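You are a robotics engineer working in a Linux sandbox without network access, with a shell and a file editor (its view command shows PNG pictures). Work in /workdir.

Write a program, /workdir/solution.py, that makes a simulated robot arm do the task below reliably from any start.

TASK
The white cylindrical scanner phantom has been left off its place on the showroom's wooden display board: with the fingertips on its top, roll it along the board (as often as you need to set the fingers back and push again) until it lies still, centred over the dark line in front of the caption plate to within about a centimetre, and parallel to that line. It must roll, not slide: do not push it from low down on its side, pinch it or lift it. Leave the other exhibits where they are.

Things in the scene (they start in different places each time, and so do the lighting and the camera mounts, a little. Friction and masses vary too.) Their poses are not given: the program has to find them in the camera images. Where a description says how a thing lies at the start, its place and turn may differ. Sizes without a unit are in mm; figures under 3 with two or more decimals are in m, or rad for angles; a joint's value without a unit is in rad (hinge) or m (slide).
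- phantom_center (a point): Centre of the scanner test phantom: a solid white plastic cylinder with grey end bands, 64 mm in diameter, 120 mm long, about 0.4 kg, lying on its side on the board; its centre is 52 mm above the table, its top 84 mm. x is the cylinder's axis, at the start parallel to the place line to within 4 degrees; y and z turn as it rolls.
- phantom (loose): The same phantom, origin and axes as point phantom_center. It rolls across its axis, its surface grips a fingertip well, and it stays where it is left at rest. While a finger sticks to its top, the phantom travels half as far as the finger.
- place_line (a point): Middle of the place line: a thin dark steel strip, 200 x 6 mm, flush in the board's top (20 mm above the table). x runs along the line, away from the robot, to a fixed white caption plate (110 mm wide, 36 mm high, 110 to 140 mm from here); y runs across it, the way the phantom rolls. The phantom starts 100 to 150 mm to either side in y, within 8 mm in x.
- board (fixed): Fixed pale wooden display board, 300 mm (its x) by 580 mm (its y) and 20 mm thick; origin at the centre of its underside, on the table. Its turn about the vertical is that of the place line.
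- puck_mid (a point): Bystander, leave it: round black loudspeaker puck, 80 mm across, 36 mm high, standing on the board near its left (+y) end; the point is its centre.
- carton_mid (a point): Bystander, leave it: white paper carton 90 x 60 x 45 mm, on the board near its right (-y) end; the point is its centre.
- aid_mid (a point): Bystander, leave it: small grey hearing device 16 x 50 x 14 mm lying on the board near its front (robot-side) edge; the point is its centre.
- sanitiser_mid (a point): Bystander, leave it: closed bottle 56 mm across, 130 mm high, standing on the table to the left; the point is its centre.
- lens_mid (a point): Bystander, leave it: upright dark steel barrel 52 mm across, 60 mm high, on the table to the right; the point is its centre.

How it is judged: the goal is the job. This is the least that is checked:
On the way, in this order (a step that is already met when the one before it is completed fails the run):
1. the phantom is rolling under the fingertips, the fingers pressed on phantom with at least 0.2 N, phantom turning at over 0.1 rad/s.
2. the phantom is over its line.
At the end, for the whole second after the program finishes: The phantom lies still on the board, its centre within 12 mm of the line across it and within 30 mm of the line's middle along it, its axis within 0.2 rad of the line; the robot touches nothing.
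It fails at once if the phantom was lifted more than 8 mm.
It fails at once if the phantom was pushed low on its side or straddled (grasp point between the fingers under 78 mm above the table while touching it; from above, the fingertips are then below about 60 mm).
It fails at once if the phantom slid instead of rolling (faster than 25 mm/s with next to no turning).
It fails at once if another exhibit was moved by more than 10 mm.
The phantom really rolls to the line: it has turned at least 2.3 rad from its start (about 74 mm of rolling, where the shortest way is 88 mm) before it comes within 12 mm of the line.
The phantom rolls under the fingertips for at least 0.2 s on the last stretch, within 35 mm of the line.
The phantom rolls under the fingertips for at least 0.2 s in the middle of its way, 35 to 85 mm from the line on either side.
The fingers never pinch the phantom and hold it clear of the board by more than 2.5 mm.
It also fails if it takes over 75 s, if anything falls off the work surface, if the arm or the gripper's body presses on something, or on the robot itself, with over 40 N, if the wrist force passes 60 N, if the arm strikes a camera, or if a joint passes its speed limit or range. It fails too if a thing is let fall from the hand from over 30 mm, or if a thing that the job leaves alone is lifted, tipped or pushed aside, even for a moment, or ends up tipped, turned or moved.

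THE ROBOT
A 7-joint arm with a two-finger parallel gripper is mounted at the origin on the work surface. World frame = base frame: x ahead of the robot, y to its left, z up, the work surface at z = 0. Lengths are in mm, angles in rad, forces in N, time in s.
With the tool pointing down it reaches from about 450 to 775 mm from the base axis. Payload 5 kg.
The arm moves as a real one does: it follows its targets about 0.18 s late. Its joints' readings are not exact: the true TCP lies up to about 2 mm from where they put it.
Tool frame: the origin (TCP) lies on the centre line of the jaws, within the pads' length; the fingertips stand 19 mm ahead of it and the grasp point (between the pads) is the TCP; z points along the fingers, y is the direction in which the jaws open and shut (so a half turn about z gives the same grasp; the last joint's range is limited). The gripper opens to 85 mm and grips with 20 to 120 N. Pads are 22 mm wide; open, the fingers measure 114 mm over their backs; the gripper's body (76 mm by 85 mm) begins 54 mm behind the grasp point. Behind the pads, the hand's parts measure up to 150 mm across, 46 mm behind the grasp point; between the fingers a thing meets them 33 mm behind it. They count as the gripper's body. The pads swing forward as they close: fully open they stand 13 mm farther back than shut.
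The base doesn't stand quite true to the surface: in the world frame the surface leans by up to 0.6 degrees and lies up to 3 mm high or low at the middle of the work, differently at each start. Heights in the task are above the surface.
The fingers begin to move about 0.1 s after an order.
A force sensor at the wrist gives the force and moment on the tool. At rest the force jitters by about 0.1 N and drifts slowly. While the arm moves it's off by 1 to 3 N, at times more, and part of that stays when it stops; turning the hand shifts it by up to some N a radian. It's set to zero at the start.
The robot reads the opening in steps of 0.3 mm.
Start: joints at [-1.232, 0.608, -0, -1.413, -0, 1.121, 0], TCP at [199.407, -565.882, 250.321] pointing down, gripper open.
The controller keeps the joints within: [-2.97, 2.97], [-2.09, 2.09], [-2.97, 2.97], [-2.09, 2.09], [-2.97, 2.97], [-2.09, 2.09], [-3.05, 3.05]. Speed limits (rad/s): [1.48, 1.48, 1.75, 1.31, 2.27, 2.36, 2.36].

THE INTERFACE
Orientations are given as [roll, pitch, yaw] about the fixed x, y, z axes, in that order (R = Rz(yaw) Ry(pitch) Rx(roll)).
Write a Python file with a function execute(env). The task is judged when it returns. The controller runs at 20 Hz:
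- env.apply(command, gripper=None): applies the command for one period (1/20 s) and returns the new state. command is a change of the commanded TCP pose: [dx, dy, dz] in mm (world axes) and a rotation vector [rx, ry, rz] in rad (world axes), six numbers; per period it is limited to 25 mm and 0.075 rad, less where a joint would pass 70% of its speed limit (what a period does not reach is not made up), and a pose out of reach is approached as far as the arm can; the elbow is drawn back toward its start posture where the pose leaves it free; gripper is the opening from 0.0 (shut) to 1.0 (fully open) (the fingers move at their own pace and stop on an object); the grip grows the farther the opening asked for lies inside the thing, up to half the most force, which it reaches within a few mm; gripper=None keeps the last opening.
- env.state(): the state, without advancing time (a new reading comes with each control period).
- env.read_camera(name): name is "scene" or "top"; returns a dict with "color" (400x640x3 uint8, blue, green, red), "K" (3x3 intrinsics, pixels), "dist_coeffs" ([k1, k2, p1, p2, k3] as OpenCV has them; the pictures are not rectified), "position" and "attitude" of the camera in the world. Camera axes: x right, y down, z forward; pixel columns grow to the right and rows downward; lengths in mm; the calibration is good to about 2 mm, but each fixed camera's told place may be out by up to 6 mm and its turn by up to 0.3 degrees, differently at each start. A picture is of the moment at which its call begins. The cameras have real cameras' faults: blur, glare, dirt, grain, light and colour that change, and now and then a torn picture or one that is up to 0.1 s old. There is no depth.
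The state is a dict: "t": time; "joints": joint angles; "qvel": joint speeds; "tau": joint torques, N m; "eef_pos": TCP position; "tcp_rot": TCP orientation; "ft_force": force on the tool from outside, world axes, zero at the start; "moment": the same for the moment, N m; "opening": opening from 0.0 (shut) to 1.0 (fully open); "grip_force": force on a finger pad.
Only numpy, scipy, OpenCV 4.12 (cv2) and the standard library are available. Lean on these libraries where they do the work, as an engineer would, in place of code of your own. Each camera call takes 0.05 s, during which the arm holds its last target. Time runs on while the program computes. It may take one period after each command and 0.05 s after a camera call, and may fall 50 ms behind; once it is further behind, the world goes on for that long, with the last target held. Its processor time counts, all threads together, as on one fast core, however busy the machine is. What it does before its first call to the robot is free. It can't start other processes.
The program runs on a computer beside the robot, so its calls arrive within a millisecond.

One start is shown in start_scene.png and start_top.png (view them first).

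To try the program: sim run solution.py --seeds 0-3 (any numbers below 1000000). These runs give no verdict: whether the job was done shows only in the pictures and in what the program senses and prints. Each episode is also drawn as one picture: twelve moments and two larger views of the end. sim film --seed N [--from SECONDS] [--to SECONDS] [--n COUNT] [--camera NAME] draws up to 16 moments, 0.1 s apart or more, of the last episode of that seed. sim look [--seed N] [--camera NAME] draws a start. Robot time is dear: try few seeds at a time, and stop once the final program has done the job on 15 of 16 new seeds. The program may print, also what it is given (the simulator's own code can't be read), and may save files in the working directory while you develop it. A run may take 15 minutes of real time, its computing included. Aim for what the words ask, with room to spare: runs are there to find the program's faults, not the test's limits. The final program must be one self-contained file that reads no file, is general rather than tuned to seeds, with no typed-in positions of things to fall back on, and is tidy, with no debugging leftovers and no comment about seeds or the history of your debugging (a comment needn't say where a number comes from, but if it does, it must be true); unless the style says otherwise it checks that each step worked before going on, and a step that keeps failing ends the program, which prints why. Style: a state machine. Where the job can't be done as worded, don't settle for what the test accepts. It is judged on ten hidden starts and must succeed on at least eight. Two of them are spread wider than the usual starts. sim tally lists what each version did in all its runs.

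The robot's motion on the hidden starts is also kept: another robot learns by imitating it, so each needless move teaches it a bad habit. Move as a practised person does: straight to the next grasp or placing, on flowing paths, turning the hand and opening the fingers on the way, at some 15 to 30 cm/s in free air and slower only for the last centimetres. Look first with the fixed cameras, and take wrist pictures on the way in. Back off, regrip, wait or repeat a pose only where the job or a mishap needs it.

View /workdir/start_scene.png

View /workdir/start_top.png

```bash
cd /workdir; ls -la; sim --help; sim run --help; sim look --help; sim film --help; nproc; python3 -c "import matplotlib"
```

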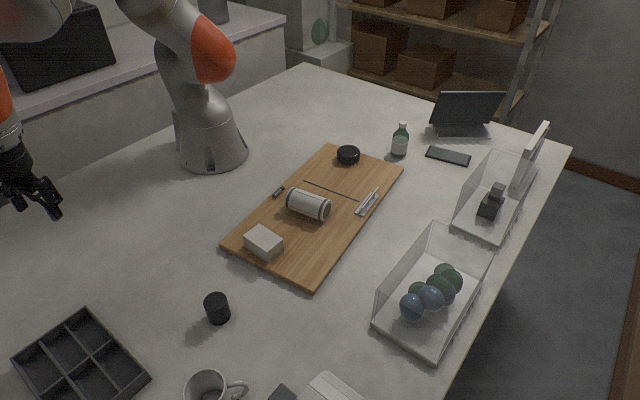

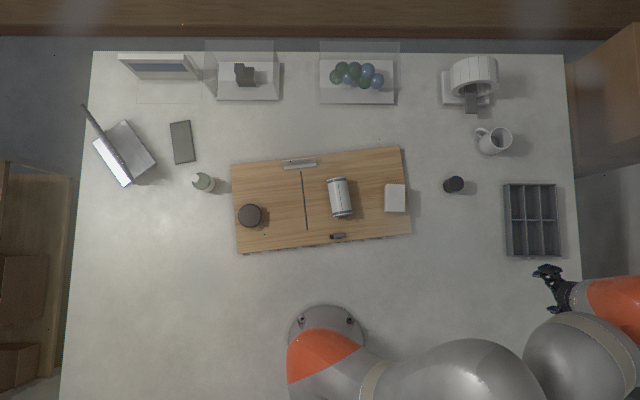

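```text
total 792
drwxr-xr-x  3 agent agent   4096 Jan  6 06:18 .
drwxr-xr-x 23 root  root    4096 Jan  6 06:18 ..
drwxr-xr-x  2 agent agent   4096 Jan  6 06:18 pics
-rw-r--r--  1 agent agent 446949 Jan  1  1970 start_scene.png
-rw-r--r--  1 agent agent 345783 Jan  1  1970 start_top.png
usage: sim [-h] {run,look,film,tally} ...

positional arguments:
  {run,look,film,tally}

options:
  -h, --help            show this help message and exit
usage: sim run [-h] [--seeds SEEDS] [--film] program

positional arguments:
  program

options:
  -h, --help     show this help message and exit
  --seeds SEEDS
  --film
usage: sim look [-h] [--seed SEED] [--camera CAMERA]

options:
  -h, --help       show this help message and exit
  --seed SEED
  --camera CAMERA
usage: sim film [-h] [--seed SEED] [--from START] [--to STOP] [--n N]
                [--camera CAMERA]

options:
  -h, --help       show this help message and exit
  --seed SEED
  --from START
  --to STOP
  --n N
  --camera CAMERA
4
Traceback (most recent call last):
  File "<string>", line 1, in <module>
    import matplotlib
ModuleNotFoundError: No module named 'matplotlib'
```

```bash
cd /workdir; mkdir -p data; cat > cap.py <<'E'
import numpy as np, pickle, os, glob
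def execute(env):
    s=env.state()
    d={n:[env.read_camera(n) for _ in range(3)] for n in("top","scene")}
    d['s']=s
    k=len(glob.glob('/workdir/data/c*.pkl'))
    print(s)
    for n in("top","scene"): print({a:b for a,b in d[n][0].items() if a!='color'})
    pickle.dump(d,open('/workdir/data/c%d.pkl'%int(d['top'][0]['color'].sum()%100000),'wb'))
E
time sim run cap.py --seeds 0-5; ls -lt data pics; sim tally
```

```text
seed 0: ran (1.6 s)
  peaks (forces smoothed over 0.04 s; joint_speed as a share of its limit): {'wrist_N': 0.02, 'joint_speed': 0.0}
  printed:
    {'t': 0.0, 'joints': array([-1.23200374e+00,  6.07798118e-01,  7.18872952e-06, -1.41319833e+00,
            5.76356639e-08,  1.12058968e+00,  6.86289716e-06]), 'qvel': array([-2.87529051e-03, -1.18127011e-03, -2.53169797e-03,  3.05078678e-05,
            1.22704712e-03,  4.34913729e-03,  4.88387326e-04]), 'tau': array([-1.03767214e-01, -5.79687570e+01, -5.34395093e-01,  2.40118002e+01,
           -6.53891689e-01, -1.82256851e-02,  1.56804272e-02]), 'eef_pos': array([ 199.41011681, -565.8847213 ,  250.32282508]), 'tcp_rot': array([-3.14158850e+00, -6.52740938e-06, -1.23200473e+00]), 'ft_force': array([0., 0., 0.]), 'moment': array([-0.00141999, -0.0009185 , -0.0021359 ]), 'grip_force': 0.0, 'opening': 0.9985128805620607}
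    {'K': array([[366.73,   0.  , 320.78],
           [  0.  , 366.79, 191.74],
           [  0.  ,   0.  ,   1.  ]]), 'dist_coeffs': array([-3.283e-02,  3.659e-02, -2.300e-04,  3.000e-05, -1.260e-02]), 'position': array([ 332.570029  ,  -10.29274522, 1202.20500859]), 'attitude': array([-3.00967831,  0.00363396, -1.57812534])}
    {'K': array([[384.21666667,   0.        , 321.66666667],
           [  0.        , 384.09444444, 199.23888889],
           [  0.        ,   0.        ,   1.        ]]), 'dist_coeffs': array([ 7.630e-03, -4.988e-02, -9.000e-05, -4.700e-04,  3.309e-02]), 'position': array([ 974.0264872 , -675.6785394 ,  817.95027715]), 'attitude': array([-2.2957621 , -0.00429558,  0.63899776])}
seed 1: ran (1.6 s)
  peaks (forces smoothed over 0.04 s; joint_speed as a share of its limit): {'wrist_N': 0.03, 'joint_speed': 0.0}
  printed:
    {'t': 0.0, 'joints': array([-1.23199923e+00,  6.07802267e-01,  8.60732821e-07, -1.41320256e+00,
            1.20746486e-06,  1.12060140e+00, -1.92173276e-06]), 'qvel': array([-0.00250692, -0.00030663,  0.00299818,  0.00144711,  0.00171866,
            0.00155782,  0.00125872]), 'tau': array([ 4.62522966e-01, -5.80604807e+01, -2.58717864e-01,  2.39890423e+01,
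           -6.13695919e-01, -3.07492330e-03,  1.53055964e-02]), 'eef_pos': array([ 199.40774677, -565.87955237,  250.31881435]), 'tcp_rot': array([-3.14159107e+00,  1.35711369e-05, -1.23199713e+00]), 'ft_force': array([0., 0., 0.]), 'moment': array([ 0.00210772, -0.00482237,  0.00142675]), 'grip_force': 0.0, 'opening': 0.9985128805620607}
    {'K': array([[366.73,   0.  , 320.78],
           [  0.  , 366.79, 191.74],
           [  0.  ,   0.  ,   1.  ]]), 'dist_coeffs': array([-3.283e-02,  3.659e-02, -2.300e-04,  3.000e-05, -1.260e-02]), 'position': array([ 324.97259961,    7.64091266, 1221.78445814]), 'attitude': array([-3.00872924e+00,  2.84396554e-03, -1.59082376e+00])}
    {'K': array([[384.21666667,   0.        , 321.66666667],
           [  0.        , 384.09444444, 199.23888889],
           [  0.        ,   0.        ,   1.        ]]), 'dist_coeffs': array([ 7.630e-03, -4.988e-02, -9.000e-05, -4.700e-04,  3.309e-02]), 'position': array([ 983.11888747, -692.10322215,  776.83073832]), 'attitude': array([-2.25879820e+00, -3.92106672e-04,  6.26155920e-01])}
seed 2: ran (1.6 s)
  peaks (forces smoothed over 0.04 s; joint_speed as a share of its limit): {'wrist_N': 0.03, 'joint_speed': 0.0}
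  printed:
    {'t': 0.0, 'joints': array([-1.23199311e+00,  6.07802399e-01,  3.69172213e-06, -1.41319867e+00,
           -3.65146318e-06,  1.12060501e+00,  1.17097372e-06]), 'qvel': array([ 0.00165319,  0.0009091 ,  0.00163255, -0.00207414,  0.001552  ,
            0.00174493,  0.00018704]), 'tau': array([-2.36822947e-01, -5.79480195e+01, -6.14364031e-01,  2.40207735e+01,
           -6.55566201e-01, -1.86623762e-02, -2.79245474e-03]), 'eef_pos': array([ 199.41178278, -565.87891267,  250.32013388]), 'tcp_rot': array([ 3.14159147e+00,  1.34306079e-05, -1.23198966e+00]), 'ft_force': array([0., 0., 0.]), 'moment': array([ 0.00053082,  0.00276934, -0.00150828]), 'grip_force': 0.0, 'opening': 0.9985128805620607}
    {'K': array([[366.73,   0.  , 320.78],
           [  0.  , 366.79, 191.74],
           [  0.  ,   0.  ,   1.  ]]), 'dist_coeffs': array([-3.283e-02,  3.659e-02, -2.300e-04,  3.000e-05, -1.260e-02]), 'position': array([ 324.12991115,   15.42386366, 1225.18110293]), 'attitude': array([-3.00349172, -0.01992991, -1.55633433])}
    {'K': array([[384.21666667,   0.        , 321.66666667],
           [  0.        , 384.09444444, 199.23888889],
           [  0.        ,   0.        ,   1.        ]]), 'dist_coeffs': array([ 7.630e-03, -4.988e-02, -9.000e-05, -4.700e-04,  3.309e-02]), 'position': array([ 991.77449508, -670.52776785,  800.54833426]), 'attitude': array([-2.29670314,  0.01285575,  0.64105879])}
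seed 3: ran (1.6 s)
  peaks (forces smoothed over 0.04 s; joint_speed as a share of its limit): {'wrist_N': 0.03, 'joint_speed': 0.0}
  printed:
    {'t': 0.0, 'joints': array([-1.23199748e+00,  6.07801522e-01, -7.94373407e-07, -1.41319917e+00,
            7.26663995e-06,  1.12059900e+00,  2.48161893e-06]), 'qvel': array([ 2.42986485e-04,  1.87142221e-03, -4.91479680e-04, -1.54127519e-03,
            1.01148506e-04, -1.70083693e-03,  8.83943284e-05]), 'tau': array([-5.88310422e-01, -5.81691927e+01, -7.86834266e-01,  2.39110711e+01,
           -6.69549699e-01,  9.48717007e-03,  1.90320655e-02]), 'eef_pos': array([ 199.41007666, -565.8811623 ,  250.32048043]), 'tcp_rot': array([-3.14158656e+00,  7.04281812e-06, -1.23200377e+00]), 'ft_force': array([0., 0., 0.]), 'moment': array([-0.00140278, -0.00195012, -0.00298207]), 'grip_force': 0.0, 'opening': 0.9985128805620607}
    {'K': array([[366.73,   0.  , 320.78],
           [  0.  , 366.79, 191.74],
           [  0.  ,   0.  ,   1.  ]]), 'dist_coeffs': array([-3.283e-02,  3.659e-02, -2.300e-04,  3.000e-05, -1.260e-02]), 'position': array([ 327.15802006,    3.6024201 , 1223.08422292]), 'attitude': array([-3.02519284,  0.01031446, -1.54739982])}
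    {'K': array([[384.21666667,   0.        , 321.66666667],
           [  0.        , 384.09444444, 199.23888889],
           [  0.        ,   0.        ,   1.        ]]), 'dist_coeffs': array([ 7.630e-03, -4.988e-02, -9.000e-05, -4.700e-04,  3.309e-02]), 'position': array([ 984.40966828, -682.72014875,  806.9445792 ]), 'attitude': array([-2.3018169 , -0.00526306,  0.64467978])}
seed 4: ran (1.6 s)
  peaks (forces smoothed over 0.04 s; joint_speed as a share of its limit): {'wrist_N': 0.03, 'joint_speed': 0.0}
  printed:
    {'t': 0.0, 'joints': array([-1.23199831e+00,  6.07802434e-01,  2.49029867e-06, -1.41319562e+00,
            2.16439003e-06,  1.12059870e+00, -7.35652978e-06]), 'qvel': array([-7.79144944e-04, -1.17146140e-03, -1.35069534e-03,  4.13807419e-04,
            1.15521645e-03, -8.34905008e-04,  7.12911070e-05]), 'tau': array([ 3.58568962e-01, -5.81598462e+01, -3.34562197e-01,  2.39444554e+01,
           -6.36391909e-01,  1.93590056e-02, -6.88477031e-03]), 'eef_pos': array([ 199.41064514, -565.88265759,  250.3212123 ]), 'tcp_rot': array([-3.14158928e+00,  4.09789492e-06, -1.23198985e+00]), 'ft_force': array([0., 0., 0.]), 'moment': array([ 0.00553895, -0.0039783 ,  0.0059482 ]), 'grip_force': 0.0, 'opening': 0.9985128805620607}
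    {'K': array([[366.73,   0.  , 320.78],
           [  0.  , 366.79, 191.74],
           [  0.  ,   0.  ,   1.  ]]), 'dist_coeffs': array([-3.283e-02,  3.659e-02, -2.300e-04,  3.000e-05, -1.260e-02]), 'position': array([ 323.11913381,   -3.96790456, 1227.93813123]), 'attitude': array([-3.00381042,  0.0123963 , -1.55894522])}
    {'K': array([[384.21666667,   0.        , 321.66666667],
           [  0.        , 384.09444444, 199.23888889],
           [  0.        ,   0.        ,   1.        ]]), 'dist_coeffs': array([ 7.630e-03, -4.988e-02, -9.000e-05, -4.700e-04,  3.309e-02]), 'position': array([ 994.72586991, -653.89253266,  806.92965224]), 'attitude': array([-2.27417682,  0.01555038,  0.65667794])}
seed 5: ran (1.6 s)
  peaks (forces smoothed over 0.04 s; joint_speed as a share of its limit): {'wrist_N': 0.03, 'joint_speed': 0.0}
  printed:
    {'t': 0.0, 'joints': array([-1.23199722e+00,  6.07797738e-01,  1.22812770e-06, -1.41320599e+00,
            2.98058115e-06,  1.12059317e+00, -8.47717319e-06]), 'qvel': array([-1.32245812e-03, -2.56947015e-03,  9.10203598e-04,  4.99355621e-05,
            1.44692993e-03, -2.72590422e-03, -1.69700476e-03]), 'tau': array([-1.45635702e-01, -5.78858118e+01, -5.57283801e-01,  2.40308667e+01,
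           -6.63970314e-01, -2.92811726e-02,  2.25554088e-02]), 'eef_pos': array([ 199.40991372, -565.88010789,  250.32029505]), 'tcp_rot': array([-3.14158927e+00,  4.24554233e-06, -1.23198903e+00]), 'ft_force': array([0., 0., 0.]), 'moment': array([-0.0004681 ,  0.00125297,  0.00200852]), 'grip_force': 0.0, 'opening': 0.9985128805620607}
    {'K': array([[366.73,   0.  , 320.78],
           [  0.  , 366.79, 191.74],
           [  0.  ,   0.  ,   1.  ]]), 'dist_coeffs': array([-3.283e-02,  3.659e-02, -2.300e-04,  3.000e-05, -1.260e-02]), 'position': array([ 325.03366757,    8.40617066, 1210.92449106]), 'attitude': array([-3.01407202, -0.00840351, -1.58692567])}
    {'K': array([[384.21666667,   0.        , 321.66666667],
           [  0.        , 384.09444444, 199.23888889],
           [  0.        ,   0.        ,   1.        ]]), 'dist_coeffs': array([ 7.630e-03, -4.988e-02, -9.000e-05, -4.700e-04,  3.309e-02]), 'position': array([ 980.35968442, -690.20702559,  798.10008612]), 'attitude': array([-2.27936834, -0.01963586,  0.63558946])}
6 run
data:
total 27024
-rw-r--r-- 1 agent agent 4610880 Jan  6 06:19 c94805.pkl
-rw-r--r-- 1 agent agent 4610880 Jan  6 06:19 c1392.pkl
-rw-r--r-- 1 agent agent 4610880 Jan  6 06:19 c92218.pkl
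-rw-r--r-- 1 agent agent 4610880 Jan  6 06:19 c27918.pkl
-rw-r--r-- 1 agent agent 4610880 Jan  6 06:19 c31708.pkl
-rw-r--r-- 1 agent agent 4610880 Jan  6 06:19 c56489.pkl

pics:
total 0
version 1, cap.py: 6 runs, on seeds 0-5; peak wrist force 0 N, highest fall 0 mm, largest shift of a thing to be left alone 0 mm
The program as it stands hasn't run.

real	0m19.438s
user	0m0.036s
sys	0m0.007s
```

```bash
cd /workdir; i=0; for f in 56489 31708 27918 92218 1392 94805; do mv data/c$f.pkl data/s$i.pkl; i=$((i+1)); done
cat > viz.py <<'E'
import pickle,cv2,numpy as np
from scipy.spatial.transform import Rotation as Rot
def proj(c,P):
    R=Rot.from_euler('xyz',c['attitude']).as_matrix()
    q=(P.reshape(-1,3)-c['position'])@R
    return cv2.projectPoints(q,np.zeros(3),np.zeros(3),c['K'],c['dist_coeffs'])[0].reshape(P.shape[:-1]+(2,))
rows=[]
for i in range(6):
    d=pickle.load(open(f'data/s{i}.pkl','rb'))
    X,Y=np.meshgrid(np.arange(850,350,-1.),np.arange(380,-380,-1.),indexing='ij')
    P=np.dstack([X,Y,X*0+20]);r=[]
    for n in('top','scene'):
        uv=proj(d[n][0],P).astype(np.float32)
        r.append(cv2.remap(d[n][0]['color'],uv,None,cv2.INTER_CUBIC))
    rows.append(np.hstack(r))
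cv2.imwrite('a.png',np.vstack(rows[:3]));cv2.imwrite('b.png',np.vstack(rows[3:]))
E
python3 viz.py
```

View /workdir/a.png

View /workdir/b.png

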